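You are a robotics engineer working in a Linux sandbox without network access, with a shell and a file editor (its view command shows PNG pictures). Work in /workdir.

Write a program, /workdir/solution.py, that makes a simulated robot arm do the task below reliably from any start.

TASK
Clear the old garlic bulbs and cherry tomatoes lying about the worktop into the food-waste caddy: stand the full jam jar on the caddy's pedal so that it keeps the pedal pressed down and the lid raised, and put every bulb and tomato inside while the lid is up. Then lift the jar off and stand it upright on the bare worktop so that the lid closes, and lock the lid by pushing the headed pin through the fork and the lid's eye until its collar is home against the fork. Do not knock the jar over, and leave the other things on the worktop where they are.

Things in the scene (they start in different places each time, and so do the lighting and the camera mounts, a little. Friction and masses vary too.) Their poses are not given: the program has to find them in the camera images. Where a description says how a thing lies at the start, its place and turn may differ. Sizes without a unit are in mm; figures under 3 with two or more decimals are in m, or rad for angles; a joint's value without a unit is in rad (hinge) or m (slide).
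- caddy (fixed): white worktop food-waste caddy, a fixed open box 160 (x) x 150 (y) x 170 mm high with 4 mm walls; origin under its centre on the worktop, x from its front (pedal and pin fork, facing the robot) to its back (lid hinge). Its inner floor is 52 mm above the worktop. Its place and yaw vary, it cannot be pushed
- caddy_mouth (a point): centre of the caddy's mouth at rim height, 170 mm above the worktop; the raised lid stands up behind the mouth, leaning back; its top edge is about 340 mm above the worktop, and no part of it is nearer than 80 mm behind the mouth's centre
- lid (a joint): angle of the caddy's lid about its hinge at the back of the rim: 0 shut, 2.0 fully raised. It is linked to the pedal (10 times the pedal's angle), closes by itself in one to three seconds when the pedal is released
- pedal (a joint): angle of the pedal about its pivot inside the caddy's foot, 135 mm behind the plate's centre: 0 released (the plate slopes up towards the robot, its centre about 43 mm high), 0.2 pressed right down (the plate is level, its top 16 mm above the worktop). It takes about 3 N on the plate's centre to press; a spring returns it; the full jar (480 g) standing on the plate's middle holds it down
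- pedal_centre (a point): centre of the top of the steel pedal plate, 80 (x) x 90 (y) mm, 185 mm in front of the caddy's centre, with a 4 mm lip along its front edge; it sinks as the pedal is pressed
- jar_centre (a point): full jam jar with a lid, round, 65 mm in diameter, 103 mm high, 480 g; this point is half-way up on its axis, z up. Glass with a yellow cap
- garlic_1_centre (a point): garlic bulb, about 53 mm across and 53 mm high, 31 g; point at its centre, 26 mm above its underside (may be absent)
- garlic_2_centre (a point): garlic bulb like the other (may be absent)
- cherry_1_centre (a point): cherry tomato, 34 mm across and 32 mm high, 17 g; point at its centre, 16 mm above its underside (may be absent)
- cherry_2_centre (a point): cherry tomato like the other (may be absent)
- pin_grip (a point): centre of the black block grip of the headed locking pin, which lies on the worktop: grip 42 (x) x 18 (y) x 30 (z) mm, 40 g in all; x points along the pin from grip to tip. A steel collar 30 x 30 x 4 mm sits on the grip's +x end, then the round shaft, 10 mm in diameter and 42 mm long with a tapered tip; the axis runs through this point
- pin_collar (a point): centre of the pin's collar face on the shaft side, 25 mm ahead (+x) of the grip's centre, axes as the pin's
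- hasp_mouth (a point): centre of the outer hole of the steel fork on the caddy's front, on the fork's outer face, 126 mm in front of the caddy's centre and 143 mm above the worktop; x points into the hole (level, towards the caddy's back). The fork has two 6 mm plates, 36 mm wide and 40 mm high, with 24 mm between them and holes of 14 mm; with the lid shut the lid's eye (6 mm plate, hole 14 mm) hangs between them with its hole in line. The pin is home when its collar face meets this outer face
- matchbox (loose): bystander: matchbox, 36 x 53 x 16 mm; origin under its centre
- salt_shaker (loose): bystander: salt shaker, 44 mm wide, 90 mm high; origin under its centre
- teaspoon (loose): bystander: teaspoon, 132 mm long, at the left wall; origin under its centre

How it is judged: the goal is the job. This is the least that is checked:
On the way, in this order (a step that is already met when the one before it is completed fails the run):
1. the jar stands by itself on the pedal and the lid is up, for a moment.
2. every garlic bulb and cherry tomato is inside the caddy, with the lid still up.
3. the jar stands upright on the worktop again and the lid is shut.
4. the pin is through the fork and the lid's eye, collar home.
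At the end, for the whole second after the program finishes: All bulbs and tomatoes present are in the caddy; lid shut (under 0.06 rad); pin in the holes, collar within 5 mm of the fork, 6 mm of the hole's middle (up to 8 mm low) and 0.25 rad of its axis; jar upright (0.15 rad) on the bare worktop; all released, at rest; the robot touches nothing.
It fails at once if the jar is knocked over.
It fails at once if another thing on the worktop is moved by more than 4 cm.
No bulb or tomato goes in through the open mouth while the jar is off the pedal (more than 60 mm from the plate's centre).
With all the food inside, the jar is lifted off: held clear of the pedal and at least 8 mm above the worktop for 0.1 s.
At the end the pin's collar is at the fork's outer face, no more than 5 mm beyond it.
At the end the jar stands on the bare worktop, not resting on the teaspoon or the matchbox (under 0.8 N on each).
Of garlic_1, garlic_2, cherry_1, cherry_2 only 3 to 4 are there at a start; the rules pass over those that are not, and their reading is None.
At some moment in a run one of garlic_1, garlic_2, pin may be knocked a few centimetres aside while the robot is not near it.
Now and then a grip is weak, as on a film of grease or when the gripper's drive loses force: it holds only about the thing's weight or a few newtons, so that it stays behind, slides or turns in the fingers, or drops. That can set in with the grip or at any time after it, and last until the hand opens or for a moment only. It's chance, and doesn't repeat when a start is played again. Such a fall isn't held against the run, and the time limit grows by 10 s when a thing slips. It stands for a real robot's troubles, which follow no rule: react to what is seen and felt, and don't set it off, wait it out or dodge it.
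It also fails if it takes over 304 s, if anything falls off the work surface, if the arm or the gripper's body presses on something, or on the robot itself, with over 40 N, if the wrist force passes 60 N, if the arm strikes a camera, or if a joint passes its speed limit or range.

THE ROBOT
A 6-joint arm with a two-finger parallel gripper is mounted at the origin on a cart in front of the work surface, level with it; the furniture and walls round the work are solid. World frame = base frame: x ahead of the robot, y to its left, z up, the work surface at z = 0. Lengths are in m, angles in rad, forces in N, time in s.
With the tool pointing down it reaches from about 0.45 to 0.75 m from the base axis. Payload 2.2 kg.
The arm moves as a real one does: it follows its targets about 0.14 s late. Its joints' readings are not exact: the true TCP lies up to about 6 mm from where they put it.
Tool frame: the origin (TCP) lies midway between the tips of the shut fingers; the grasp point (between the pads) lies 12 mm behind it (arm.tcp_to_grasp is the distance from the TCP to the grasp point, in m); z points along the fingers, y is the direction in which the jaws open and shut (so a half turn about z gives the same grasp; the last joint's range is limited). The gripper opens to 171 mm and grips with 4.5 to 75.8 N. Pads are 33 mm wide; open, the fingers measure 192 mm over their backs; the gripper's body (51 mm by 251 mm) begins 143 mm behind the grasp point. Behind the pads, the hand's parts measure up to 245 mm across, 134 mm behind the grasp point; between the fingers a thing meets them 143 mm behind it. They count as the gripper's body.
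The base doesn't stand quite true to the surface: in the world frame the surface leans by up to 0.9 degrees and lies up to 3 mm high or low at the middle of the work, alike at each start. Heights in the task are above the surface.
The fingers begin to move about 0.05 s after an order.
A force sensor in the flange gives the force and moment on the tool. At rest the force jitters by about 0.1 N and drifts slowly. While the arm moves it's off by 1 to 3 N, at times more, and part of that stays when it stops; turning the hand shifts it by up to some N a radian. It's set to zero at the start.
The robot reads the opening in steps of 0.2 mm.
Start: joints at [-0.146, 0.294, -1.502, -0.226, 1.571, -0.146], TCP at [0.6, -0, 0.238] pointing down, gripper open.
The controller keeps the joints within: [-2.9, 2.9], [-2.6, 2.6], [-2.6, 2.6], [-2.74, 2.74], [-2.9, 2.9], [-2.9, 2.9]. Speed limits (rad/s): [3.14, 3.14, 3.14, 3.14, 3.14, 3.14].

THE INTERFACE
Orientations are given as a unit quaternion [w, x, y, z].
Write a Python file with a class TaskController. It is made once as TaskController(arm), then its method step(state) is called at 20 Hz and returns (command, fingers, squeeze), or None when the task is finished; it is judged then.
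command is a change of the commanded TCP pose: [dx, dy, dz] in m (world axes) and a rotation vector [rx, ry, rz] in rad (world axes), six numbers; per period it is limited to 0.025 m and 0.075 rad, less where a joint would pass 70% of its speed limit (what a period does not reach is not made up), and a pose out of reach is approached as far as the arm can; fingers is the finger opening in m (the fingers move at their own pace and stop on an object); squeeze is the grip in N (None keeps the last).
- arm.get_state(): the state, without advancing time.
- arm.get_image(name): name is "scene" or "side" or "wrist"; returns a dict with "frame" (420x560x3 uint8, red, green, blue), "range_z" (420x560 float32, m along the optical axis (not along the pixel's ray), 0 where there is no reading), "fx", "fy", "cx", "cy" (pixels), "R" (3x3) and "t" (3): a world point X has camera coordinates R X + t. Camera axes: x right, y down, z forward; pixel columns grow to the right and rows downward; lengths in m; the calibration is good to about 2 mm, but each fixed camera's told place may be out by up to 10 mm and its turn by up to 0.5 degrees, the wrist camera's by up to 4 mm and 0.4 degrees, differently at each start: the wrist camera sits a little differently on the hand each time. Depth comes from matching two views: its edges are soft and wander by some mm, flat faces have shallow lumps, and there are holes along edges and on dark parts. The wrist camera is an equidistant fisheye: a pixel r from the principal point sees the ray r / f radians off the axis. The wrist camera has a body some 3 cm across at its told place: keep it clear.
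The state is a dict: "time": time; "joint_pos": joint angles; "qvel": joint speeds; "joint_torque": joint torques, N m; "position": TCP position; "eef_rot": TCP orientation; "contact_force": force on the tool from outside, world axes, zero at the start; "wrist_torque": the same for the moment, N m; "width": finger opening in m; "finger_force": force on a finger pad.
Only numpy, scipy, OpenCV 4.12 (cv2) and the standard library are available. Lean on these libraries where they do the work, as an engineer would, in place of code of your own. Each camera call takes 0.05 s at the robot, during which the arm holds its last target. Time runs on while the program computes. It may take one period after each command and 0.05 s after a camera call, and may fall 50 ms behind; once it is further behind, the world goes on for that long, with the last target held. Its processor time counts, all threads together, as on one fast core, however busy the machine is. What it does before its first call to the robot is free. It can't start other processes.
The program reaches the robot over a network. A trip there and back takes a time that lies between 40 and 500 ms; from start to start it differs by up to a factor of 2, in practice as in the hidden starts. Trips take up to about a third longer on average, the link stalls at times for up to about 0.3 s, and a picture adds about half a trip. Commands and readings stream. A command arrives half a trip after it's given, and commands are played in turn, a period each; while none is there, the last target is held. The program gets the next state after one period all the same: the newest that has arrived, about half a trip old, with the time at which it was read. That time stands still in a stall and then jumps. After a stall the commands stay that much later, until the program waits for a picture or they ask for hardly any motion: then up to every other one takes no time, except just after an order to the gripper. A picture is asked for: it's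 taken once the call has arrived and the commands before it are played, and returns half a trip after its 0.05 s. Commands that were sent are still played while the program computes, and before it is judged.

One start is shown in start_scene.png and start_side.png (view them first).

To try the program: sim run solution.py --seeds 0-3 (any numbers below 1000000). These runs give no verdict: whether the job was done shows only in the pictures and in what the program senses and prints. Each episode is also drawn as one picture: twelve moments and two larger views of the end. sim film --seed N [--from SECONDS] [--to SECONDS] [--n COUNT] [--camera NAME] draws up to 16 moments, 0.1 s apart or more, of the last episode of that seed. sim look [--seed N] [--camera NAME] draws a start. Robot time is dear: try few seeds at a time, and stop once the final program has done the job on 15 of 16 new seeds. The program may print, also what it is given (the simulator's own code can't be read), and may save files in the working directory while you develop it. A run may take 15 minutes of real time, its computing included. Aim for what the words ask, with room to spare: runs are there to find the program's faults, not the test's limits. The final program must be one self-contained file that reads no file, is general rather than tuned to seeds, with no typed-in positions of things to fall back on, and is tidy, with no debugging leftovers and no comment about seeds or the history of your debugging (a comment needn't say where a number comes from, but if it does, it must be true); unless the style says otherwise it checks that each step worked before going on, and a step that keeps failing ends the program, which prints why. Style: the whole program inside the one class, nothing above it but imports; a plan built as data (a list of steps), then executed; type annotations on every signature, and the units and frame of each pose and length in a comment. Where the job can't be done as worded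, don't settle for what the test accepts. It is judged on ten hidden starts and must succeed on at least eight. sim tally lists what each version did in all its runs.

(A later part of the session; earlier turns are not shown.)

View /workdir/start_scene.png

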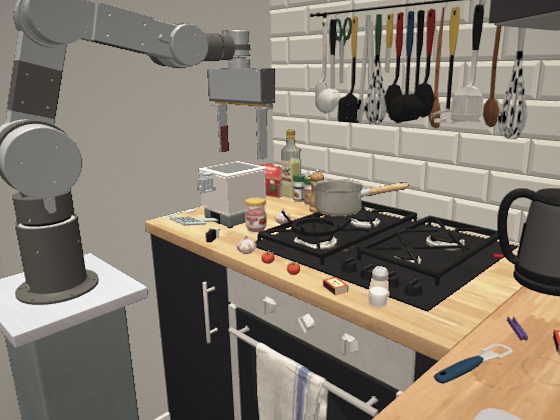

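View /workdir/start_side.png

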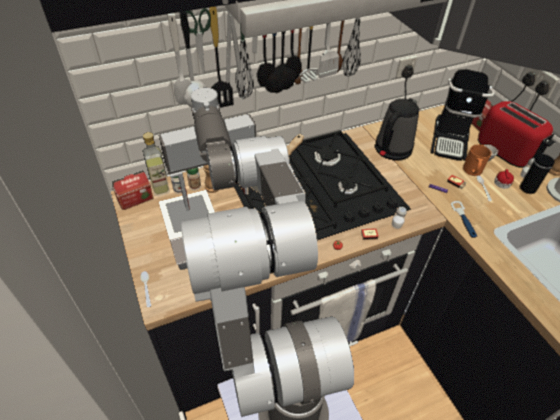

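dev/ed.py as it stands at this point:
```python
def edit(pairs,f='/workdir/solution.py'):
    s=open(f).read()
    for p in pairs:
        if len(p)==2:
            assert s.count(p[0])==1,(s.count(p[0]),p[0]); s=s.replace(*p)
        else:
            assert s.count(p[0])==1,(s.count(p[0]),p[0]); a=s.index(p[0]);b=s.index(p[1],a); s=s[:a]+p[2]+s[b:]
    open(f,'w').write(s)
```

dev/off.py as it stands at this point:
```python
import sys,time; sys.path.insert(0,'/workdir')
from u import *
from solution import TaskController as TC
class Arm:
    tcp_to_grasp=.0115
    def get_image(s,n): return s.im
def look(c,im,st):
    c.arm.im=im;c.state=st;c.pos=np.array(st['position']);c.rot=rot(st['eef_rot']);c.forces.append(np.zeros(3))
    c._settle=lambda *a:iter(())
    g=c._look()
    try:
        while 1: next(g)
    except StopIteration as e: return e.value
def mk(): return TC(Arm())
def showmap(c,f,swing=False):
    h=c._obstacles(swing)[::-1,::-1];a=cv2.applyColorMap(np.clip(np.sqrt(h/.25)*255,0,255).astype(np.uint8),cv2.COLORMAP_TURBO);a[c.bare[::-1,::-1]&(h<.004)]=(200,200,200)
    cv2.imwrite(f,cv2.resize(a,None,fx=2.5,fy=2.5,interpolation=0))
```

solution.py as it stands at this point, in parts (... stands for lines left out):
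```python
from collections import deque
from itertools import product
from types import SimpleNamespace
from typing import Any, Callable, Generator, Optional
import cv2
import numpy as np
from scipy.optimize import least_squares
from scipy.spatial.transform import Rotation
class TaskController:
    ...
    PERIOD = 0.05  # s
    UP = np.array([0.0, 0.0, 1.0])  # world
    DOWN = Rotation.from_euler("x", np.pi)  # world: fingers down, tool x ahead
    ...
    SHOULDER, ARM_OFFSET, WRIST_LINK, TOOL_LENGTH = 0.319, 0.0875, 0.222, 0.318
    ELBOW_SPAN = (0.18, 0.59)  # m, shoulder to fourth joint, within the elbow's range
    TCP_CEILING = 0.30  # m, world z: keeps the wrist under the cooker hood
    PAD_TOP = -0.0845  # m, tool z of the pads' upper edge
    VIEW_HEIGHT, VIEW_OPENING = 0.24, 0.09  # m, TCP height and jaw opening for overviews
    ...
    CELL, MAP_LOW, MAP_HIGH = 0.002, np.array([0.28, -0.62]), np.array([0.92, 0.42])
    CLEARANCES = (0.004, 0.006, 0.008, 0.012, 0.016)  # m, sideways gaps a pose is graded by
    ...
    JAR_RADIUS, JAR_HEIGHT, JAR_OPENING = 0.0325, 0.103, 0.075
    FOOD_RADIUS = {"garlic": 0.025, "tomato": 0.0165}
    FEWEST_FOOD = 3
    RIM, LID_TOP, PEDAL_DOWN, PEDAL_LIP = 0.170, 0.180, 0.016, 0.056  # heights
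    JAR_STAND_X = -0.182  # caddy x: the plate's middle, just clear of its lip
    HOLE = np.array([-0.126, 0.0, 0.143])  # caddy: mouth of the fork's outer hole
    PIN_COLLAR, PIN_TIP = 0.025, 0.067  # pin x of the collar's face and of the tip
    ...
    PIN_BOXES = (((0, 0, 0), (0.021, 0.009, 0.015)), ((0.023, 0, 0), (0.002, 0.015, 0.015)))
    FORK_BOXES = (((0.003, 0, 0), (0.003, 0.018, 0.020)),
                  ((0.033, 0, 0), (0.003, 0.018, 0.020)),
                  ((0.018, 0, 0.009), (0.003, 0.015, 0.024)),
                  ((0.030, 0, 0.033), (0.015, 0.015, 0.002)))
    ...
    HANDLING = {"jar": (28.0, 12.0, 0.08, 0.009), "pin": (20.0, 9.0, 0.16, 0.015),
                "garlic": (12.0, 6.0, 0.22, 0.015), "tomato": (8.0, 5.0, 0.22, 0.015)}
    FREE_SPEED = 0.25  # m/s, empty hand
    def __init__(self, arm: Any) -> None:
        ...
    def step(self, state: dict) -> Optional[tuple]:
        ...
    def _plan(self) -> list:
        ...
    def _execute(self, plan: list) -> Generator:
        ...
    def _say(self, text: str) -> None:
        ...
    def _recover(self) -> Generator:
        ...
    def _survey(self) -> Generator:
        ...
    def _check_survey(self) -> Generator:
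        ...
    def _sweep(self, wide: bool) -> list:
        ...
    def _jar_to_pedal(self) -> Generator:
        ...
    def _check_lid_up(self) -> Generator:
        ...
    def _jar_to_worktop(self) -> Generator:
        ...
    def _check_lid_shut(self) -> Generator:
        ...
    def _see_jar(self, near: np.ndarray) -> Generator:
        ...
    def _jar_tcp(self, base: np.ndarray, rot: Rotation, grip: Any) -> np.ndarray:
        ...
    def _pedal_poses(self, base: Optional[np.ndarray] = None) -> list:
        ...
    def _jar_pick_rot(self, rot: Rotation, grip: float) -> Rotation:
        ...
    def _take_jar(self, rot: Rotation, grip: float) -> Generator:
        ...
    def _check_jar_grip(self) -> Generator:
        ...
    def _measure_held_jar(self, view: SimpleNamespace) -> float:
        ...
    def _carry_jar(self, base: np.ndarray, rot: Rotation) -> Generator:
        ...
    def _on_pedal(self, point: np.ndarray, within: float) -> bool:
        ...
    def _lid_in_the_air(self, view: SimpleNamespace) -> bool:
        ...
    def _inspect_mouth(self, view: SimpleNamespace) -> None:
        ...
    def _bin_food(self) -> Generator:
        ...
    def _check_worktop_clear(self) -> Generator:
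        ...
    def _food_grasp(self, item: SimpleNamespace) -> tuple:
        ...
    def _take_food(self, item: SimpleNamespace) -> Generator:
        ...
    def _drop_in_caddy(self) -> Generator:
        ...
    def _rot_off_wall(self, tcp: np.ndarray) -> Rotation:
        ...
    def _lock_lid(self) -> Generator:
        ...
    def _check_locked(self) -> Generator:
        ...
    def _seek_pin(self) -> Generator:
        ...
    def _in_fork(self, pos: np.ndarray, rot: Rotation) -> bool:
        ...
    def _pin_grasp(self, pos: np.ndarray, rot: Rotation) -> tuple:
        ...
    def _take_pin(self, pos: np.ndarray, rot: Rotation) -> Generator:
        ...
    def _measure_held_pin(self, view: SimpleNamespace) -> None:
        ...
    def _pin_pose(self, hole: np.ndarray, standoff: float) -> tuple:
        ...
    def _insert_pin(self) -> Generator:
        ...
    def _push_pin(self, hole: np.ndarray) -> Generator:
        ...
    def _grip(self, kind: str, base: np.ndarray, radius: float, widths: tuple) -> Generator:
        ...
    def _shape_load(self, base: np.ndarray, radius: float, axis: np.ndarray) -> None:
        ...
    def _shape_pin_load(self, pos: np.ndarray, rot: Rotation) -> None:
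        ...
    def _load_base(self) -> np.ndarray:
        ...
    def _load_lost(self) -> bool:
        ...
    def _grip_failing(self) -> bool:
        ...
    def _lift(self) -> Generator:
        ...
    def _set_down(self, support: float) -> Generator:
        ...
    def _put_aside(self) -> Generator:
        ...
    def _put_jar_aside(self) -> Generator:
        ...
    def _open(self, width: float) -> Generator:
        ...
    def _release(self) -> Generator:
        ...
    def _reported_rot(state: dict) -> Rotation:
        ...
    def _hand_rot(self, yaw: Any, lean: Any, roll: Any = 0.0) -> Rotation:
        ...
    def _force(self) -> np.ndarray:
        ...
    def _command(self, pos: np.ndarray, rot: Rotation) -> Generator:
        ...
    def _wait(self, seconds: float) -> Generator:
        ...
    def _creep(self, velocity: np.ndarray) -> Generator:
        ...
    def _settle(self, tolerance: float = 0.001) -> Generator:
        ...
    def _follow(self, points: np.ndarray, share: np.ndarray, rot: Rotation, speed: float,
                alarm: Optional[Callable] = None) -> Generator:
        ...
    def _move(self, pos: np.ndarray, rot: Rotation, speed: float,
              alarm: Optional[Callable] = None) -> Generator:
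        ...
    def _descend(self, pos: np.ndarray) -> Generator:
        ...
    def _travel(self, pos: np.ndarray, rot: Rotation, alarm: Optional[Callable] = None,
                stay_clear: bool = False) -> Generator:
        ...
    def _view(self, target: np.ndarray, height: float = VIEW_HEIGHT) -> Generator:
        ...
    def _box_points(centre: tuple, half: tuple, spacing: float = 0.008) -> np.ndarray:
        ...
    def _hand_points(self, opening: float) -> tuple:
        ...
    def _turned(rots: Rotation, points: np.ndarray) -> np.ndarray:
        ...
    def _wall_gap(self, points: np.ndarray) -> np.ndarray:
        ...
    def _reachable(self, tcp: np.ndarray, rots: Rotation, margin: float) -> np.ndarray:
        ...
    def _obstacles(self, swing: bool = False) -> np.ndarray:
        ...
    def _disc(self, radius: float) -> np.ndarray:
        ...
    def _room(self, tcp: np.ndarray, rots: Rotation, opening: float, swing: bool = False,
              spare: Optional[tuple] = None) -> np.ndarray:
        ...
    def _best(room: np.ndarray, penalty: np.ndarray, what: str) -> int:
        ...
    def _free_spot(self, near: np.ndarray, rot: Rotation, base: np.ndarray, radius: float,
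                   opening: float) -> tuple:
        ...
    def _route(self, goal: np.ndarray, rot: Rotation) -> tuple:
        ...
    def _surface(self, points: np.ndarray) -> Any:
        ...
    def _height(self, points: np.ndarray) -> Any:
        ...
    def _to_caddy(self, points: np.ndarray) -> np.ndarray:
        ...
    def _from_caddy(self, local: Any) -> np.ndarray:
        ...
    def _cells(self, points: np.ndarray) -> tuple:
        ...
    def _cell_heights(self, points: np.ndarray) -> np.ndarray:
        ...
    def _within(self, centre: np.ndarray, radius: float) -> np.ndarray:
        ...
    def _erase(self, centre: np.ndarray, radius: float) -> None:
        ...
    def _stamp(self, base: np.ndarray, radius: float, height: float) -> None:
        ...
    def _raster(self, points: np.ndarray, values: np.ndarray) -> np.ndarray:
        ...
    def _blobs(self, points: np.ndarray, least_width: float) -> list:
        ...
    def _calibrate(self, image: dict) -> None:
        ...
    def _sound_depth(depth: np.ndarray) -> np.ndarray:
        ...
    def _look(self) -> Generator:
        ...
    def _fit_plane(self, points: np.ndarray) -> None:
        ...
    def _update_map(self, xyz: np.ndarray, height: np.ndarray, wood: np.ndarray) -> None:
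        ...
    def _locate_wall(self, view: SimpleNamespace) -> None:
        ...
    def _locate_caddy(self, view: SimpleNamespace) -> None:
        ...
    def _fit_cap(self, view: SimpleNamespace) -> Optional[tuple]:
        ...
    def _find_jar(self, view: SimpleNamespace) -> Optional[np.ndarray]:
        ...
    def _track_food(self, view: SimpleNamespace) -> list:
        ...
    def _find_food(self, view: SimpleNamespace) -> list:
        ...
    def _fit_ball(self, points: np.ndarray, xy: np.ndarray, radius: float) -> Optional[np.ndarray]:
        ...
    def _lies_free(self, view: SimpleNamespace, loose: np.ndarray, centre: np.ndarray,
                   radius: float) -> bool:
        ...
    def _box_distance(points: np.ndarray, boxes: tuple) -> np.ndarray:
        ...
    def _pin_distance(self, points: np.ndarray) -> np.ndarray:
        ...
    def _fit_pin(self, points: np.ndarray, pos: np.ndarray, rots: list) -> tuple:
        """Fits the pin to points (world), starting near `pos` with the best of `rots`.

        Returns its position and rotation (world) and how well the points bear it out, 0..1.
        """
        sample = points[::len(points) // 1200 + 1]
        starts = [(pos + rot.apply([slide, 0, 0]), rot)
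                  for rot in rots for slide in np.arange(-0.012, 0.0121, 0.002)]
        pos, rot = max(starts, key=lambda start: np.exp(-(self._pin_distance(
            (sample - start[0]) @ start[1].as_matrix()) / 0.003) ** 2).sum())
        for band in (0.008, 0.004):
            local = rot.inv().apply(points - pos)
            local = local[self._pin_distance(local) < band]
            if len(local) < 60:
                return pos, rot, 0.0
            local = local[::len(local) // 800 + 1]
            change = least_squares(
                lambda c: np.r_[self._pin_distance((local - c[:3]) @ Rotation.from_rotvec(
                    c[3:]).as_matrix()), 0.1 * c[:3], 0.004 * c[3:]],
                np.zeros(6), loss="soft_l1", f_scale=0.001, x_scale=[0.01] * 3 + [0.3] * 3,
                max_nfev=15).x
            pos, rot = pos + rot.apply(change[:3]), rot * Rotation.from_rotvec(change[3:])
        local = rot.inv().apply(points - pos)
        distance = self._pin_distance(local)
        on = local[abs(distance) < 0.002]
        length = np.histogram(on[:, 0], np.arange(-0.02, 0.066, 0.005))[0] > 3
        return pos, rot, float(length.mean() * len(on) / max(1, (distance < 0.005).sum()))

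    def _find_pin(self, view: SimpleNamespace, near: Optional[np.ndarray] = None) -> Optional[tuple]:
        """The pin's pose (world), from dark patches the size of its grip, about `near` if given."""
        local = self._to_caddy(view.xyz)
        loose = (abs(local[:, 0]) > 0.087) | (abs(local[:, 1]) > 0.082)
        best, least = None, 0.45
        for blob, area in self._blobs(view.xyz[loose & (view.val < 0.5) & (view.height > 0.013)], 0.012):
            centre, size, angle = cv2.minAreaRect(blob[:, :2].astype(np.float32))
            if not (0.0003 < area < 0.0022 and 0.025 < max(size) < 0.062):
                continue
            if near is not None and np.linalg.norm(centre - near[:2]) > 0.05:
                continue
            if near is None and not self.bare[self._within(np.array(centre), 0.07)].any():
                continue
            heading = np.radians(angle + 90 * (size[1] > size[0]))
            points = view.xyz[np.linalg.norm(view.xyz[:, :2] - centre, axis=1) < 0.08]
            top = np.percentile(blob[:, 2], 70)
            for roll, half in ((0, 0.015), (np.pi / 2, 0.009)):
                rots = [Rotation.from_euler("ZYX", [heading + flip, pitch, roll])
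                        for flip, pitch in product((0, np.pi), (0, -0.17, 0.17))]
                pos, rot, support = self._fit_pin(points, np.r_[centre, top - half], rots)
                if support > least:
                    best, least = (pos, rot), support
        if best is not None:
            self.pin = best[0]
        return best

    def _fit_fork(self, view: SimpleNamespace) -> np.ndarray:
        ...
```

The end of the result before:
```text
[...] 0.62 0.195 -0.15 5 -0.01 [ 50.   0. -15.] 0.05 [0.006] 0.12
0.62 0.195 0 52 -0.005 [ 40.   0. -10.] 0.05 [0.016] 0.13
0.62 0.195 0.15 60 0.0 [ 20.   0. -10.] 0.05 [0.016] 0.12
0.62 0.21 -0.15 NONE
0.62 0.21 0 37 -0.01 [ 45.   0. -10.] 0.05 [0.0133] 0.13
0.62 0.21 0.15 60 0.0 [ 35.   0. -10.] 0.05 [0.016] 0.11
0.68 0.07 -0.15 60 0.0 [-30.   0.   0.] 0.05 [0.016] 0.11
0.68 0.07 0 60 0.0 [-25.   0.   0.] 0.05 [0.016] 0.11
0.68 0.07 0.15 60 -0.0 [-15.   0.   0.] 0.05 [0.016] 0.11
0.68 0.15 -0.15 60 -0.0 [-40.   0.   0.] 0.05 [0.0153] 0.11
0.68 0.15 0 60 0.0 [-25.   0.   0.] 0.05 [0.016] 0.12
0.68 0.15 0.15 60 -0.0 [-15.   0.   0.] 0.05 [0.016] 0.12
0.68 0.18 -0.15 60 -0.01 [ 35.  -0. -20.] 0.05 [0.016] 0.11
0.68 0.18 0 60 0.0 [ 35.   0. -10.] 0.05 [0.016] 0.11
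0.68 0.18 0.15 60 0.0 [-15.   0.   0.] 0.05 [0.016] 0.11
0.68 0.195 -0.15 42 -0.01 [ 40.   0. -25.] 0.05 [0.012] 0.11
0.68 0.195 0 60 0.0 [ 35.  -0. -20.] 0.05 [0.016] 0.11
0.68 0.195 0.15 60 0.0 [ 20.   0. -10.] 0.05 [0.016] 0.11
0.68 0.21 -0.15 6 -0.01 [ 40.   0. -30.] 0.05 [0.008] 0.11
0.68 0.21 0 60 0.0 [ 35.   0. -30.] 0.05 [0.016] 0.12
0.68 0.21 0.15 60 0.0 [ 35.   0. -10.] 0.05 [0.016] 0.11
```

```bash
cd /workdir/dev; python3 - <<'E'
from ed import edit
edit([
('''            points = view.xyz[np.linalg.norm(view.xyz[:, :2] - centre, axis=1) < 0.08]
''','''            around = np.linalg.norm(view.xyz[:, :2] - centre, axis=1) < 0.08
            points, bright = view.xyz[around], view.val[around]
'''),
('''                if support > least:
''','''                local = rot.inv().apply(points - pos)
                on = abs(self._pin_distance(local)) < 0.002
                shaft, grip = bright[on & (local[:, 0] > 0.03)], bright[on & (local[:, 0] < 0.018)]
                if (support > least and min(len(shaft), len(grip)) > 20
                        and np.median(shaft) > max(0.25, 1.3 * np.median(grip))):
'''),
('from dark patches the size of its grip, about `near` if given."""','''a dark grip with a steel shaft, about `near` if given."""'''),
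])
E
cat > wrap.py <<'E'

import pickle as _pk, time as _tm, os as _os, traceback as _tb
_Base=TaskController
class _Arm:
    def __init__(s,arm,o): s.a=arm;s.o=o;s.tcp_to_grasp=arm.tcp_to_grasp
    def get_image(s,n):
        im=s.a.get_image(n);o=s.o
        _pk.dump(('img',im,o.state,dict(pos=o.pos,rot=o.rot,load=o.load and dict(vars(o.load)),lid_up=o.lid_up),[f.name for f in _tb.extract_stack() if f.name.startswith('_')]),o._f);o._f.flush()
        return im
class TaskController(_Base):
    def __init__(s,arm):
        s._name='data/run_%d_%d.pkl'%(_tm.time(),_os.getpid());s._f=open(s._name,'wb');print(s._name)
        super().__init__(_Arm(arm,s))
    def step(s,st):
        r=super().step(st);g=s.script;n=[]
        while g is not None and hasattr(g,'gi_code'): n.append(g.gi_code.co_name);g=g.gi_yieldfrom
        _pk.dump(('st',st,s.pos,s.squeeze,s.opening,n),s._f);s._f.flush()
        return r
    def _check_survey(s):
        print('caddy',s.caddy.pos.round(3),round(s.caddy.yaw,3),'wall',s.wall.round(3),'shift',s.camera.shift.round(4),'cam',s.camera.pos.round(3),'jar',s.jar.round(3),[f.centre.round(3) for f in s.food])
        return super()._check_survey()
    def _grip(s,kind,*a):
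        s._say('grip %s at %s h %.4f ypr %s'%(kind,s.pos.round(3),s._height(s.pos),np.degrees((s.rot*s.DOWN.inv()).as_euler('ZXY')).round()))
        return super()._grip(kind,*a)
E
cat > go.sh <<'E'
cd /workdir; cat solution.py dev/wrap.py > dev/dbg.py; sim run dev/dbg.py --seeds $1
E
bash go.sh 1
```

```text
seed 1: stopped at 115.49 s: the program stopped with an error, or used up its computing time (115.49 s, 1.62 s of it while the program computed)
  peaks (forces smoothed over 0.04 s; joint_speed as a share of its limit): {'wrist_N': 11.5, 'joint_speed': 0.31}
  printed:
    Traceback (most recent call last):
      File "/workdir/dev/dbg.py", line 1370, in step
        r=super().step(st);g=s.script;n=[]
      File "/workdir/dev/dbg.py", line 91, in step
        return next(self.script, None)
      File "/workdir/dev/dbg.py", line 110, in _execute
        yield from check()
      File "/workdir/dev/dbg.py", line 442, in _check_locked
        view = yield from self._look()
               ^^^^^^^^^^^^^^^^^^^^^^^
      File "/workdir/dev/dbg.py", line 1092, in _look
        image = self.arm.get_image("wrist")
      File "/workdir/dev/dbg.py", line 1363, in get_image
        _pk.dump(('img',im,o.state,dict(pos=o.pos,rot=o.rot,load=o.load and dict(vars(o.load)),lid_up=o.lid_up),[f.name for f in _tb.extract_stack() if f.name.startswith('_')]),o._f);o._f.flush()
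        ~~~~~~~~^^^^^^^^^^^^^^^^^^^^^^^^^^^^^^^^^^^^^^^^^^^^^^^^^^^^^^^^^^^^^^^^^^^^^^^^^^^^^^^^^^^^^^^^^^^^^^^^^^^^^^^^^^^^^^^^^^^^^^^^^^^^^^^^^^^^^^^^^^^^^^^^^^^^^^^^^^^^^^^^^^^^^^
    OSError: [Errno 27] File too large
    data/run_1799223365_1598.pkl
    caddy [0.652 0.181 0.   ] 0.145 wall [0.01  0.305] shift [ 0.0015  0.0036 -0.0002] cam [ 0.084  0.02  -0.239] jar [ 0.603 -0.033 -0.002] [array([ 0.447, -0.162,  0.015]), array([ 0.701, -0.064,  0.016]), array([ 0.434, -0.331,  0.007])]
    [  11.2 s] found ['garlic', 'garlic', 'tomato']
    [  11.2 s] done: survey the worktop
    [  16.3 s] grip jar at [ 0.603 -0.034  0.053] h 0.0530 ypr [-15.   0.   0.]
    [  29.7 s] done: stand the jar on the pedal
    [  34.1 s] grip garlic at [ 0.701 -0.065  0.005] h 0.0052 ypr [-0.  0.  0.]
    [  46.0 s] grip garlic at [ 0.447 -0.162  0.005] h 0.0070 ypr [-0.  0.  0.]
    [  59.0 s] grip tomato at [ 0.435 -0.331  0.003] h 0.0072 ypr [-90.   0.   0.]
    [  75.6 s] done: bin the food
    [  79.7 s] grip jar at [0.475 0.153 0.054] h 0.0540 ypr [-15.   0.   0.]
    [  93.5 s] done: stand the jar on the worktop
    [ 100.5 s] grip pin at [ 0.47  -0.036  0.007] h 0.0078 ypr [4. 0. 0.]
seed 1 drawn, picture: /workdir/pics/film_3_1.png
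1 run
```

View /workdir/pics/film_3_1.png

```bash
cd /workdir; cat >> dev/off.py <<'E'
def load(name):
    S=[];I=[]
    for fn in sorted(glob.glob(name+'*')):
        f=open(fn,'rb')
        try:
            while 1:
                r=pickle.load(f);(S if r[0]=='st' else I).append(r[1:])
        except Exception: pass
    I.sort(key=lambda r:r[1]['time'])
    return S,I
def dump(S,sel,every=1):
    for i,(st,p,sq,op,n) in enumerate(S):
        if sel(st['time'],n) and i%every==0: print('%.2f'%st['time'],p,((st['position']-p)*1000).round(1),st['contact_force'].round(1),'w %.4f f %.1f/%.0f'%(st['width'],st['finger_force'],sq),'>'.join(x[1:] for x in n[1:] if x not in('_command','_wait'))[-50:])
E
cat > dev/t3.py <<'E'
from off import *
S,I=load(sys.argv[1])
dump(S,lambda t,n:'_set_down' in n or '_push_pin' in n,2)
print(min(s[0]['joint_pos'][2] for s in S))
E
python3 dev/t3.py data/run_1799223365; ls -la data
```

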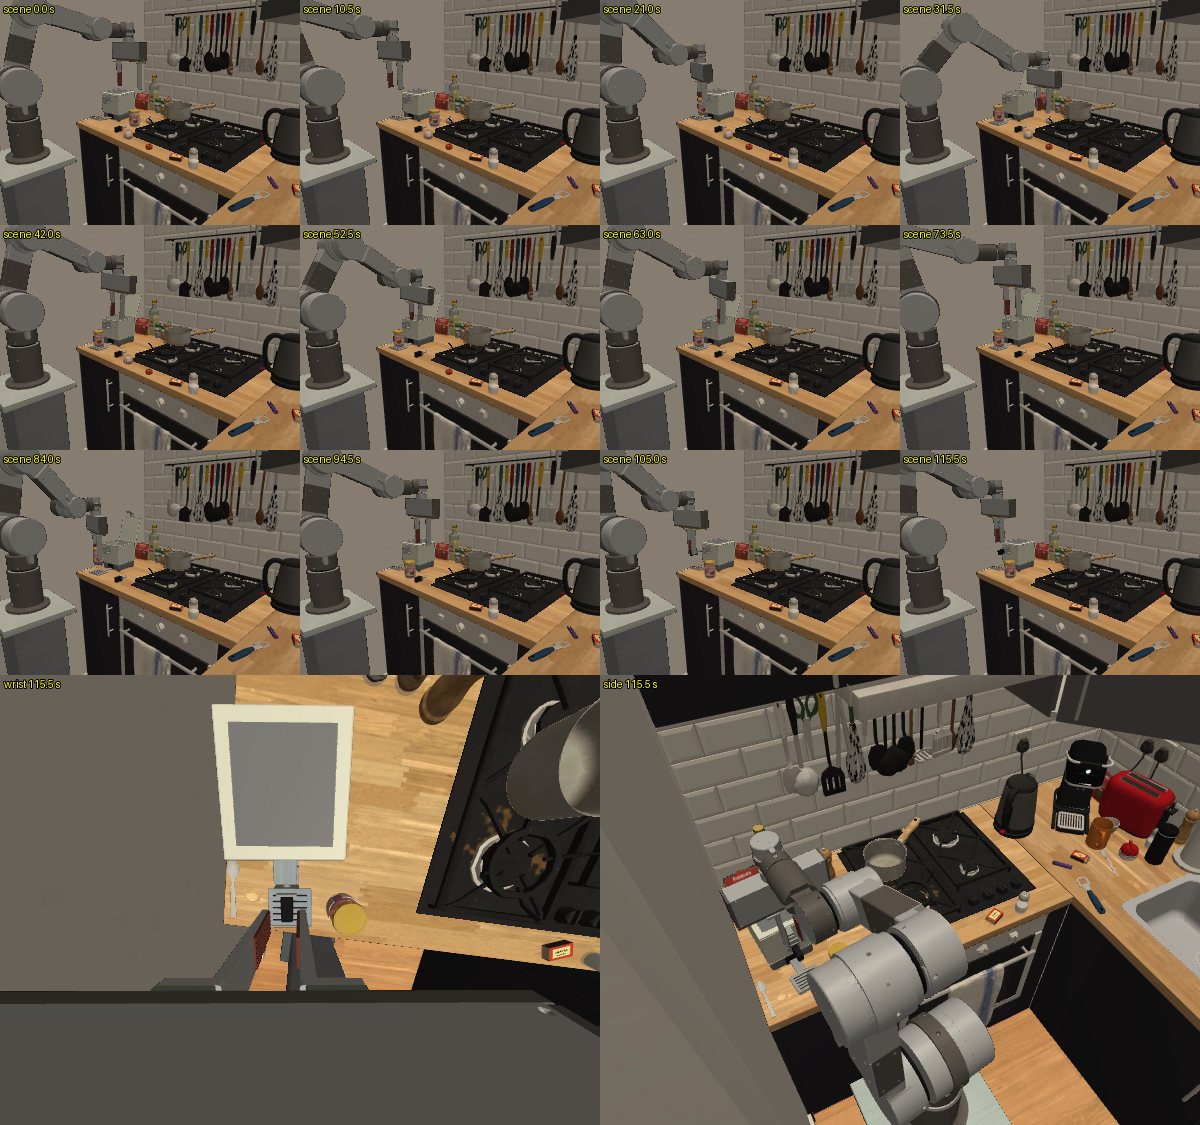

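```text
21.97 [0.4731 0.1534 0.1193] [ 0.1 -0.2  1.2] [-0.7 -0.4 -5.1] w 0.0617 f 28.0/12 jar_to_pedal>set_down>creep
22.07 [0.4731 0.1534 0.1175] [ 0.1 -0.1  3. ] [-0.3 -0.4 -4.9] w 0.0619 f 12.0/12 jar_to_pedal>set_down>creep
22.17 [0.4731 0.1534 0.1157] [ 0.1 -0.1  4.7] [-0.7 -0.5 -4.9] w 0.0619 f 12.0/12 jar_to_pedal>set_down>creep
22.27 [0.4731 0.1534 0.1139] [1.2 0.1 6.3] [ 0.2 -0.6 -4.5] w 0.0619 f 12.0/12 jar_to_pedal>set_down>creep
22.37 [0.4731 0.1534 0.1121] [0.9 0.1 6. ] [-0.8 -0.1 -4.6] w 0.0619 f 12.0/12 jar_to_pedal>set_down>creep
22.47 [0.4731 0.1534 0.1103] [ 0.2 -0.   5.3] [-1.  -0.4 -4.7] w 0.0619 f 12.0/12 jar_to_pedal>set_down>creep
22.57 [0.4731 0.1534 0.1085] [ 0.3 -0.   5.5] [-0.6  0.  -4.7] w 0.0619 f 12.0/12 jar_to_pedal>set_down>creep
22.67 [0.4731 0.1534 0.1067] [0.4 0.  5.5] [-0.6 -0.4 -4.6] w 0.0619 f 12.0/12 jar_to_pedal>set_down>creep
22.77 [0.4731 0.1534 0.1049] [ 0.3 -0.   5.5] [-0.5 -0.3 -4.4] w 0.0619 f 12.0/12 jar_to_pedal>set_down>creep
22.87 [0.4731 0.1534 0.1031] [0.3 0.  5.4] [-0.3 -0.2 -4.6] w 0.0619 f 12.0/12 jar_to_pedal>set_down>creep
22.97 [0.4731 0.1534 0.1013] [0.3 0.  5.5] [-0.6  0.2 -4.5] w 0.0619 f 12.0/12 jar_to_pedal>set_down>creep
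23.07 [0.4731 0.1534 0.0995] [0.3 0.  5.5] [-0.7  0.6 -4.6] w 0.0619 f 12.0/12 jar_to_pedal>set_down>creep
23.17 [0.4731 0.1534 0.0977] [0.3 0.  5.5] [-0.4 -0.4 -4.6] w 0.0619 f 12.0/12 jar_to_pedal>set_down>creep
23.27 [0.4731 0.1534 0.0959] [0.2 0.  5.5] [-0.5 -0.1 -4.7] w 0.0619 f 12.0/12 jar_to_pedal>set_down>creep
23.37 [0.4731 0.1534 0.0941] [1.  0.1 6.1] [-0.5 -0.6 -2. ] w 0.0619 f 12.0/12 jar_to_pedal>set_down>creep
23.47 [0.4731 0.1534 0.0923] [1.1 0.1 6.2] [-0.4 -0.3 -1.3] w 0.0619 f 12.0/12 jar_to_pedal>set_down>creep
23.57 [0.4731 0.1534 0.0905] [0.7 0.1 5.9] [-1.   0.1 -2. ] w 0.0619 f 12.0/12 jar_to_pedal>set_down>creep
23.67 [0.4731 0.1534 0.0887] [0.4 0.  5.6] [-0.9 -0.4 -1.8] w 0.0619 f 12.0/12 jar_to_pedal>set_down>creep
23.77 [0.4731 0.1534 0.0869] [0.2 0.  5.4] [-0.3 -0.3 -2.1] w 0.0619 f 12.0/12 jar_to_pedal>set_down>creep
23.87 [0.4731 0.1534 0.0851] [0.2 0.  5.4] [-0.9 -0.2 -2.1] w 0.0619 f 12.0/12 jar_to_pedal>set_down>creep
23.97 [0.4731 0.1534 0.0833] [0.2 0.  5.4] [-0.3  0.4 -2. ] w 0.0619 f 12.0/12 jar_to_pedal>set_down>creep
24.07 [0.4731 0.1534 0.0815] [0.2 0.  5.4] [-0.8 -0.2 -2.7] w 0.0619 f 12.0/12 jar_to_pedal>set_down>creep
24.17 [0.4731 0.1534 0.0797] [0.2 0.  5.4] [-1.2  0.1 -2.2] w 0.0619 f 12.0/12 jar_to_pedal>set_down>creep
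24.27 [0.4731 0.1534 0.0779] [0.1 0.  5.4] [-1.  -0.4 -2.2] w 0.0619 f 12.0/12 jar_to_pedal>set_down>creep
24.37 [0.4731 0.1534 0.0761] [0.1 0.  5.3] [-0.7 -0.1 -2.8] w 0.0619 f 12.0/12 jar_to_pedal>set_down>creep
24.47 [0.4731 0.1534 0.0743] [0.1 0.  5.3] [-1.1 -0.3 -2.7] w 0.0619 f 12.0/12 jar_to_pedal>set_down>creep
24.57 [0.4731 0.1534 0.0738] [0.1 0.  4. ] [-1.1 -0.3 -3.1] w 0.0619 f 12.0/12 jar_to_pedal>set_down>creep
24.67 [0.4731 0.1534 0.0733] [0.1 0.  2.7] [-0.7 -0.  -3.1] w 0.0619 f 12.0/12 jar_to_pedal>set_down>creep
24.77 [0.4731 0.1534 0.0728] [-0.1  0.   1.6] [-0.1 -0.1 -4.2] w 0.0619 f 12.0/12 jar_to_pedal>set_down>creep
24.87 [0.4731 0.1534 0.0723] [-0.2 -0.   1.4] [-0.8 -0.2 -4.1] w 0.0619 f 12.0/12 jar_to_pedal>set_down>creep
24.97 [0.4731 0.1534 0.0718] [0.1 0.  1.6] [-0.6 -0.3 -4.3] w 0.0619 f 12.0/12 jar_to_pedal>set_down>creep
25.07 [0.4731 0.1534 0.0713] [0.2 0.  1.8] [-0.5 -0.5 -4.2] w 0.0619 f 12.0/12 jar_to_pedal>set_down>creep
25.17 [0.4731 0.1534 0.0708] [0.2 0.  1.7] [-0.6 -0.2 -3.9] w 0.0619 f 12.0/12 jar_to_pedal>set_down>creep
25.27 [0.4731 0.1534 0.0703] [0.2 0.  1.7] [-0.4 -0.4 -3.8] w 0.0619 f 12.0/12 jar_to_pedal>set_down>creep
25.37 [0.4731 0.1534 0.0698] [0.2 0.  1.7] [-0.7 -0.2 -4.3] w 0.0619 f 12.0/12 jar_to_pedal>set_down>creep
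25.47 [0.4731 0.1534 0.0693] [0.2 0.  1.7] [-0.9 -0.2 -4.2] w 0.0619 f 12.0/12 jar_to_pedal>set_down>creep
25.57 [0.4731 0.1534 0.0688] [0.2 0.  1.7] [-0.7 -0.1 -4.3] w 0.0619 f 12.0/12 jar_to_pedal>set_down>creep
25.67 [0.4731 0.1534 0.0683] [0.2 0.  1.7] [-0.3 -0.1 -4.3] w 0.0619 f 12.0/12 jar_to_pedal>set_down>creep
25.77 [0.4731 0.1534 0.0678] [0.2 0.  1.7] [-1.4  0.  -2.7] w 0.0619 f 12.0/12 jar_to_pedal>set_down>creep
25.87 [0.4731 0.1534 0.0673] [0.7 0.1 2.2] [-1.2  0.2 -2. ] w 0.0619 f 12.0/12 jar_to_pedal>set_down>creep
25.97 [0.4731 0.1534 0.0668] [1.2 0.1 2.7] [-1.4  0.   1.3] w 0.0619 f 12.0/12 jar_to_pedal>set_down>creep
26.07 [0.4731 0.1534 0.0668] [1.7 0.2 2.6] [-2.  -0.6  4.7] w 0.0619 f 12.0/12 jar_to_pedal>set_down
26.17 [0.4731 0.1534 0.0668] [2.2 0.2 2.6] [-3.  -0.4  8.1] w 0.0619 f 12.0/12 jar_to_pedal>set_down
26.27 [0.4731 0.1534 0.0668] [2.6 0.2 2.6] [-2.8 -0.6  9.2] w 0.0619 f 12.0/12 jar_to_pedal>set_down
88.17 [0.4798 0.0462 0.0463] [0.3 0.  0.4] [ 0.2  0.7 -4.4] w 0.0617 f 28.0/12 jar_to_worktop>set_down>settle>creep
88.27 [0.4798 0.0462 0.0445] [0.3 0.  2.1] [ 0.3  0.6 -4.8] w 0.0617 f 28.0/12 jar_to_worktop>set_down>creep
88.37 [0.4798 0.0462 0.0427] [0.2 0.  3.9] [ 0.1  0.4 -4.6] w 0.0619 f 12.0/12 jar_to_worktop>set_down>creep
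88.47 [0.4798 0.0462 0.0422] [0.7 0.  4.4] [ 0.4  0.5 -4.3] w 0.0619 f 12.0/12 jar_to_worktop>set_down>creep
88.57 [0.4798 0.0462 0.0417] [ 0.7 -0.   3.4] [ 0.8 -0.  -4. ] w 0.0619 f 12.0/12 jar_to_worktop>set_down>creep
88.67 [0.4798 0.0462 0.0412] [-0.2  0.   1.6] [ 0.   0.5 -5.4] w 0.0619 f 12.0/12 jar_to_worktop>set_down>creep
88.77 [0.4798 0.0462 0.0407] [-0.   0.   1.5] [ 0.4  0.4 -4.4] w 0.0619 f 12.0/12 jar_to_worktop>set_down>creep
88.87 [0.4798 0.0462 0.0402] [0.4 0.  1.9] [ 0.3  0.5 -4.4] w 0.0619 f 12.0/12 jar_to_worktop>set_down>creep
88.97 [0.4798 0.0462 0.0397] [0.3 0.  1.8] [-0.1  0.6 -5. ] w 0.0619 f 12.0/12 jar_to_worktop>set_down>creep
89.07 [0.4798 0.0462 0.0392] [0.2 0.  1.8] [ 0.1  0.4 -4.5] w 0.0619 f 12.0/12 jar_to_worktop>set_down>creep
89.17 [0.4798 0.0462 0.0387] [0.2 0.  1.7] [ 0.   0.5 -4.4] w 0.0619 f 12.0/12 jar_to_worktop>set_down>creep
89.27 [0.4798 0.0462 0.0382] [0.2 0.  1.7] [-0.2  0.5 -5. ] w 0.0619 f 12.0/12 jar_to_worktop>set_down>creep
89.37 [0.4798 0.0462 0.0377] [0.2 0.  1.7] [ 0.6  0.7 -4.1] w 0.0619 f 12.0/12 jar_to_worktop>set_down>creep
89.47 [0.4798 0.0462 0.0372] [0.2 0.  1.7] [ 0.3  0.4 -4.4] w 0.0619 f 12.0/12 jar_to_worktop>set_down>creep
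89.57 [0.4798 0.0462 0.0367] [0.2 0.  1.7] [ 0.5  0.8 -4.4] w 0.0619 f 12.0/12 jar_to_worktop>set_down>creep
89.67 [0.4798 0.0462 0.0362] [ 0.5 -0.   2. ] [-0.1  0.5 -2.3] w 0.0619 f 12.0/12 jar_to_worktop>set_down>creep
89.77 [0.4798 0.0462 0.0357] [ 1.  -0.1  2.4] [-0.5  0.2  0.2] w 0.0619 f 12.0/12 jar_to_worktop>set_down>creep
89.87 [0.4798 0.0462 0.0354] [ 1.6 -0.1  2.7] [-1.1  0.7  2.5] w 0.0619 f 12.0/12 jar_to_worktop>set_down
89.97 [0.4798 0.0462 0.0354] [ 2.2 -0.   2.7] [-3.   0.8  8.7] w 0.0619 f 12.0/12 jar_to_worktop>set_down
90.07 [0.4798 0.0462 0.0354] [ 2.7 -0.1  2.6] [-3.4  0.6 10.3] w 0.0619 f 12.0/12 jar_to_worktop>set_down
106.18 [0.4408 0.151  0.136 ] [-0.8 -0.1 -0.3] [0.2 0.6 0. ] w 0.0179 f 20.0/9 lock_lid>insert_pin>push_pin>creep
106.28 [0.4417 0.1512 0.136 ] [-1.6 -0.2 -0.1] [ 0.1  0.5 -0.4] w 0.0181 f 9.0/9 lock_lid>insert_pin>push_pin>creep
106.38 [0.4425 0.1513 0.136 ] [-2.1 -0.3  0.2] [ 0.   0.3 -0.3] w 0.0181 f 9.0/9 lock_lid>insert_pin>push_pin>creep
106.48 [0.4434 0.1514 0.136 ] [-2.1 -0.3  0.7] [-0.3  0.5  0.1] w 0.0181 f 9.0/9 lock_lid>insert_pin>push_pin>creep
106.58 [0.4443 0.1516 0.136 ] [-2.1 -0.3  0.7] [ 0.4  0.2 -0.3] w 0.0181 f 9.0/9 lock_lid>insert_pin>push_pin>creep
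106.68 [0.4452 0.1517 0.136 ] [-2.2 -0.4  0.5] [ 0.1  0.5 -0.2] w 0.0181 f 9.0/9 lock_lid>insert_pin>push_pin>creep
106.78 [0.4461 0.1518 0.136 ] [-2.2 -0.3  0.4] [-0.7  0.5  0.2] w 0.0181 f 9.0/9 lock_lid>insert_pin>push_pin>creep
106.88 [0.447 0.152 0.136] [-2.2 -0.3  0.4] [-0.1  0.4  0.2] w 0.0181 f 9.0/9 lock_lid>insert_pin>push_pin>creep
106.98 [0.4479 0.1521 0.136 ] [-2.1 -0.3  0.4] [ 0.2  0.7 -0.2] w 0.0181 f 9.0/9 lock_lid>insert_pin>push_pin>creep
107.08 [0.4488 0.1522 0.136 ] [-2.1 -0.3  0.5] [ 0.3  0.4 -0.1] w 0.0181 f 9.0/9 lock_lid>insert_pin>push_pin>creep
107.18 [0.4497 0.1524 0.136 ] [-2.2 -0.4  0.4] [0.2 0.7 0.5] w 0.0181 f 9.0/9 lock_lid>insert_pin>push_pin>creep
107.28 [0.4506 0.1525 0.136 ] [-2.3 -0.4  0.3] [0.2 0.6 0.3] w 0.0181 f 9.0/9 lock_lid>insert_pin>push_pin>creep
107.38 [0.4515 0.1526 0.136 ] [-2.3 -0.4  0.3] [ 0.1  0.5 -0.6] w 0.0181 f 9.0/9 lock_lid>insert_pin>push_pin>creep
107.48 [0.4523 0.1527 0.136 ] [-2.3 -0.4  0.3] [ 0.5  0.2 -0.2] w 0.0181 f 9.0/9 lock_lid>insert_pin>push_pin>creep
107.58 [0.4532 0.1529 0.136 ] [-2.3 -0.4  0.3] [ 0.1  0.  -0.5] w 0.0181 f 9.0/9 lock_lid>insert_pin>push_pin>creep
107.68 [0.4541 0.153  0.136 ] [-2.4 -0.4  0.3] [ 0.2  0.1 -0.3] w 0.0181 f 9.0/9 lock_lid>insert_pin>push_pin>creep
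107.78 [0.455  0.1531 0.136 ] [-2.4 -0.4  0.3] [ 0.4 -0.1 -0.5] w 0.0181 f 9.0/9 lock_lid>insert_pin>push_pin>creep
107.88 [0.4559 0.1533 0.136 ] [-2.4 -0.4  0.2] [ 0.  -0.  -0.5] w 0.0181 f 9.0/9 lock_lid>insert_pin>push_pin>creep
107.98 [0.4568 0.1534 0.136 ] [-2.4 -0.4  0.3] [ 0.5 -0.   0. ] w 0.0181 f 9.0/9 lock_lid>insert_pin>push_pin>creep
108.08 [0.4577 0.1535 0.136 ] [-2.4 -0.4  0.3] [0.5 0.3 0.1] w 0.0181 f 9.0/9 lock_lid>insert_pin>push_pin>creep
108.18 [0.4586 0.1537 0.136 ] [-2.4 -0.4  0.2] [ 0.2  0.2 -0.2] w 0.0181 f 9.0/9 lock_lid>insert_pin>push_pin>creep
108.28 [0.4595 0.1538 0.136 ] [-2.4 -0.4  0.2] [ 0.   0.3 -0.3] w 0.0181 f 9.0/9 lock_lid>insert_pin>push_pin>creep
108.38 [0.4604 0.1539 0.136 ] [-2.4 -0.4  0.2] [ 0.5  0.7 -0. ] w 0.0181 f 9.0/9 lock_lid>insert_pin>push_pin>creep
108.48 [0.4612 0.154  0.136 ] [-2.4 -0.4  0.2] [-0.2  0.7 -0.1] w 0.0181 f 9.0/9 lock_lid>insert_pin>push_pin>creep
108.58 [0.4621 0.1542 0.136 ] [-2.4 -0.4  0.2] [0.4 0.2 0.2] w 0.0181 f 9.0/9 lock_lid>insert_pin>push_pin>creep
108.68 [0.463  0.1543 0.136 ] [-2.4 -0.4  0.2] [ 0.5  0.5 -0.1] w 0.0181 f 9.0/9 lock_lid>insert_pin>push_pin>creep
108.78 [0.4639 0.1544 0.136 ] [-2.4 -0.4  0.2] [ 0.3  0.3 -0. ] w 0.0181 f 9.0/9 lock_lid>insert_pin>push_pin>creep
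108.88 [0.4648 0.1546 0.136 ] [-2.4 -0.4  0.2] [ 0.4  0.2 -0.5] w 0.0181 f 9.0/9 lock_lid>insert_pin>push_pin>creep
108.98 [0.4657 0.1547 0.136 ] [-2.4 -0.4  0.2] [-0.   0.3 -0.3] w 0.0181 f 9.0/9 lock_lid>insert_pin>push_pin>creep
109.08 [0.4666 0.1548 0.136 ] [-2.4 -0.4  0.3] [0.5 0.5 0.3] w 0.0181 f 9.0/9 lock_lid>insert_pin>push_pin>creep
109.18 [0.4675 0.155  0.136 ] [-2.4 -0.4  0.2] [ 0.3  0.9 -0.1] w 0.0181 f 9.0/9 lock_lid>insert_pin>push_pin>creep
109.28 [0.4684 0.1551 0.136 ] [-2.4 -0.4  0.2] [ 0.6  0.3 -0.2] w 0.0181 f 9.0/9 lock_lid>insert_pin>push_pin>creep
109.38 [0.4693 0.1552 0.136 ] [-2.4 -0.4  0.2] [ 0.1  0.4 -0.3] w 0.0181 f 9.0/9 lock_lid>insert_pin>push_pin>creep
109.48 [0.4702 0.1554 0.136 ] [-2.4 -0.4  0.2] [ 0.1  0.6 -0.6] w 0.0181 f 9.0/9 lock_lid>insert_pin>push_pin>creep
109.58 [0.471  0.1555 0.136 ] [-2.4 -0.4  0.2] [ 0.4  0.4 -0.7] w 0.0181 f 9.0/9 lock_lid>insert_pin>push_pin>creep
109.68 [0.4719 0.1556 0.136 ] [-2.4 -0.4  0.2] [ 0.6 -0.4 -0. ] w 0.0181 f 9.0/9 lock_lid>insert_pin>push_pin>creep
109.78 [0.4728 0.1557 0.136 ] [-2.4 -0.4  0.2] [ 0.6  0.  -0.6] w 0.0181 f 9.0/9 lock_lid>insert_pin>push_pin>creep
109.88 [0.4737 0.1559 0.136 ] [-2.4 -0.4  0.2] [ 0.4 -0.1 -0.3] w 0.0181 f 9.0/9 lock_lid>insert_pin>push_pin>creep
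109.98 [0.4746 0.156  0.136 ] [-2.4 -0.4  0.2] [ 0.4 -0.3 -0.3] w 0.0181 f 9.0/9 lock_lid>insert_pin>push_pin>creep
110.08 [0.4755 0.1561 0.136 ] [-2.4 -0.4  0.2] [ 0.1 -0.  -0.3] w 0.0181 f 9.0/9 lock_lid>insert_pin>push_pin>creep
110.18 [0.4764 0.1563 0.136 ] [-2.4 -0.4  0.2] [ 0.4 -0.   0.1] w 0.0181 f 9.0/9 lock_lid>insert_pin>push_pin>creep
110.28 [0.4773 0.1564 0.136 ] [-2.4 -0.4  0.2] [ 0.2  0.6 -0.2] w 0.0181 f 9.0/9 lock_lid>insert_pin>push_pin>creep
110.38 [0.4782 0.1565 0.136 ] [-2.4 -0.4  0.2] [ 0.3  0.  -0. ] w 0.0181 f 9.0/9 lock_lid>insert_pin>push_pin>creep
110.48 [0.4791 0.1567 0.136 ] [-2.4 -0.4  0.2] [0.4 0.2 0.3] w 0.0181 f 9.0/9 lock_lid>insert_pin>push_pin>creep
110.58 [0.4799 0.1568 0.136 ] [-2.4 -0.4  0.2] [ 0.4  0.6 -0. ] w 0.0181 f 9.0/9 lock_lid>insert_pin>push_pin>creep
110.68 [0.4808 0.1569 0.136 ] [-2.4 -0.4  0.2] [ 1.   0.2 -0. ] w 0.0181 f 9.0/9 lock_lid>insert_pin>push_pin>creep
110.78 [0.4817 0.157  0.136 ] [-2.4 -0.4  0.2] [ 0.3  0.5 -0.2] w 0.0181 f 9.0/9 lock_lid>insert_pin>push_pin>creep
110.88 [0.4826 0.1572 0.136 ] [-2.4 -0.4  0.2] [ 0.3  0.4 -0.1] w 0.0181 f 9.0/9 lock_lid>insert_pin>push_pin>creep
110.98 [0.4835 0.1573 0.136 ] [-2.4 -0.4  0.2] [0.4 0.5 0.6] w 0.0181 f 9.0/9 lock_lid>insert_pin>push_pin>creep
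111.08 [0.4844 0.1574 0.136 ] [-2.4 -0.4  0.2] [ 0.9  0.4 -0.2] w 0.0181 f 9.0/9 lock_lid>insert_pin>push_pin>creep
111.18 [0.4853 0.1576 0.136 ] [-2.4 -0.4  0.2] [0.8 0.5 0.1] w 0.0181 f 9.0/9 lock_lid>insert_pin>push_pin>creep
111.28 [0.4862 0.1577 0.136 ] [-2.4 -0.4  0.2] [ 0.8  0.6 -0.5] w 0.0181 f 9.0/9 lock_lid>insert_pin>push_pin>creep
111.38 [0.4871 0.1578 0.136 ] [-2.4 -0.4  0.2] [0.6 0.  0.1] w 0.0181 f 9.0/9 lock_lid>insert_pin>push_pin>creep
111.48 [0.488 0.158 0.136] [-2.4 -0.4  0.2] [ 0.8  0.2 -0.1] w 0.0181 f 9.0/9 lock_lid>insert_pin>push_pin>creep
111.58 [0.4889 0.1581 0.136 ] [-2.4 -0.4  0.2] [ 0.4  0.5 -0.3] w 0.0181 f 9.0/9 lock_lid>insert_pin>push_pin>creep
111.68 [0.4897 0.1582 0.136 ] [-2.4 -0.4  0.2] [-0.1  0.  -0.7] w 0.0181 f 9.0/9 lock_lid>insert_pin>push_pin>creep
111.78 [0.4906 0.1583 0.136 ] [-2.4 -0.4  0.2] [ 0.   0.6 -0.4] w 0.0181 f 9.0/9 lock_lid>insert_pin>push_pin>creep
111.88 [0.4915 0.1585 0.136 ] [-2.4 -0.4  0.2] [ 0.4  0.6 -0.1] w 0.0181 f 9.0/9 lock_lid>insert_pin>push_pin>creep
111.98 [0.4922 0.1586 0.136 ] [-2.1 -0.3  0.2] [0.6 0.3 0.2] w 0.0181 f 9.0/9 lock_lid>insert_pin>push_pin>creep
112.08 [0.4926 0.1586 0.136 ] [-1.6 -0.3  0.2] [0.4 0.2 0.2] w 0.0181 f 9.0/9 lock_lid>insert_pin>push_pin>creep
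112.18 [0.493  0.1587 0.136 ] [-1.1 -0.2  0.2] [ 0.4  0.3 -0.3] w 0.0181 f 9.0/9 lock_lid>insert_pin>push_pin>creep
112.28 [0.4934 0.1587 0.136 ] [-1.  -0.2  0.2] [ 0.5  0.3 -0.1] w 0.0181 f 9.0/9 lock_lid>insert_pin>push_pin>creep
112.38 [0.4937 0.1588 0.136 ] [-1.  -0.2  0.2] [ 0.3  0.4 -0.4] w 0.0181 f 9.0/9 lock_lid>insert_pin>push_pin>creep
112.48 [0.4941 0.1589 0.136 ] [-1.  -0.2  0.3] [0.4 0.6 0.1] w 0.0181 f 9.0/9 lock_lid>insert_pin>push_pin>creep
112.58 [0.4945 0.1589 0.136 ] [-1.  -0.2  0.3] [ 0.6  0.4 -0.4] w 0.0181 f 9.0/9 lock_lid>insert_pin>push_pin>creep
112.68 [0.4949 0.159  0.136 ] [-0.9 -0.2  0.3] [ 0.7  0.4 -0.2] w 0.0181 f 9.0/9 lock_lid>insert_pin>push_pin>creep
112.78 [0.4953 0.159  0.136 ] [-1.  -0.2  0.3] [ 0.7  0.5 -0.1] w 0.0181 f 9.0/9 lock_lid>insert_pin>push_pin>creep
112.88 [0.4957 0.1591 0.136 ] [-0.9 -0.2  0.3] [0.3 0.4 0. ] w 0.0181 f 9.0/9 lock_lid>insert_pin>push_pin>creep
112.98 [0.4961 0.1592 0.136 ] [-0.9 -0.2  0.3] [-0.   0.7 -0.1] w 0.0181 f 9.0/9 lock_lid>insert_pin>push_pin>creep
113.08 [0.4965 0.1592 0.136 ] [-0.9 -0.2  0.3] [ 0.4  0.6 -0.4] w 0.0181 f 9.0/9 lock_lid>insert_pin>push_pin>creep
113.18 [0.4969 0.1593 0.136 ] [-1.1 -0.2  0.2] [-0.7  0.8 -0.3] w 0.0181 f 9.0/9 lock_lid>insert_pin>push_pin>creep
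113.28 [0.4973 0.1593 0.136 ] [-1.5 -0.3 -0.2] [-2.2  0.1 -0. ] w 0.0181 f 9.0/9 lock_lid>insert_pin>push_pin>creep
113.38 [0.4973 0.1593 0.136 ] [-1.5 -0.2 -0.5] [-4.1 -0.2  0.3] w 0.0181 f 9.0/9 lock_lid>insert_pin>push_pin
113.48 [0.4973 0.1593 0.136 ] [-1.5 -0.2 -0.8] [-6.4 -0.6  0.3] w 0.0181 f 9.0/9 lock_lid>insert_pin>push_pin
-2.323339745459724
total 110192
drwxr-xr-x 2 agent agent     4096 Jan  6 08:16 .
drwxr-xr-x 5 agent agent     4096 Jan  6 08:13 ..
-rw-r--r-- 1 agent agent 19095901 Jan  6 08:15 c1.pkl
-rw-r--r-- 1 agent agent 11724133 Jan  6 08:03 p2.pkl
-rw-r--r-- 1 agent agent 14891509 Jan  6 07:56 probe_22197784.pkl
-rw-r--r-- 1 agent agent 67108864 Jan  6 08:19 run_1799223365_1598.pkl
```

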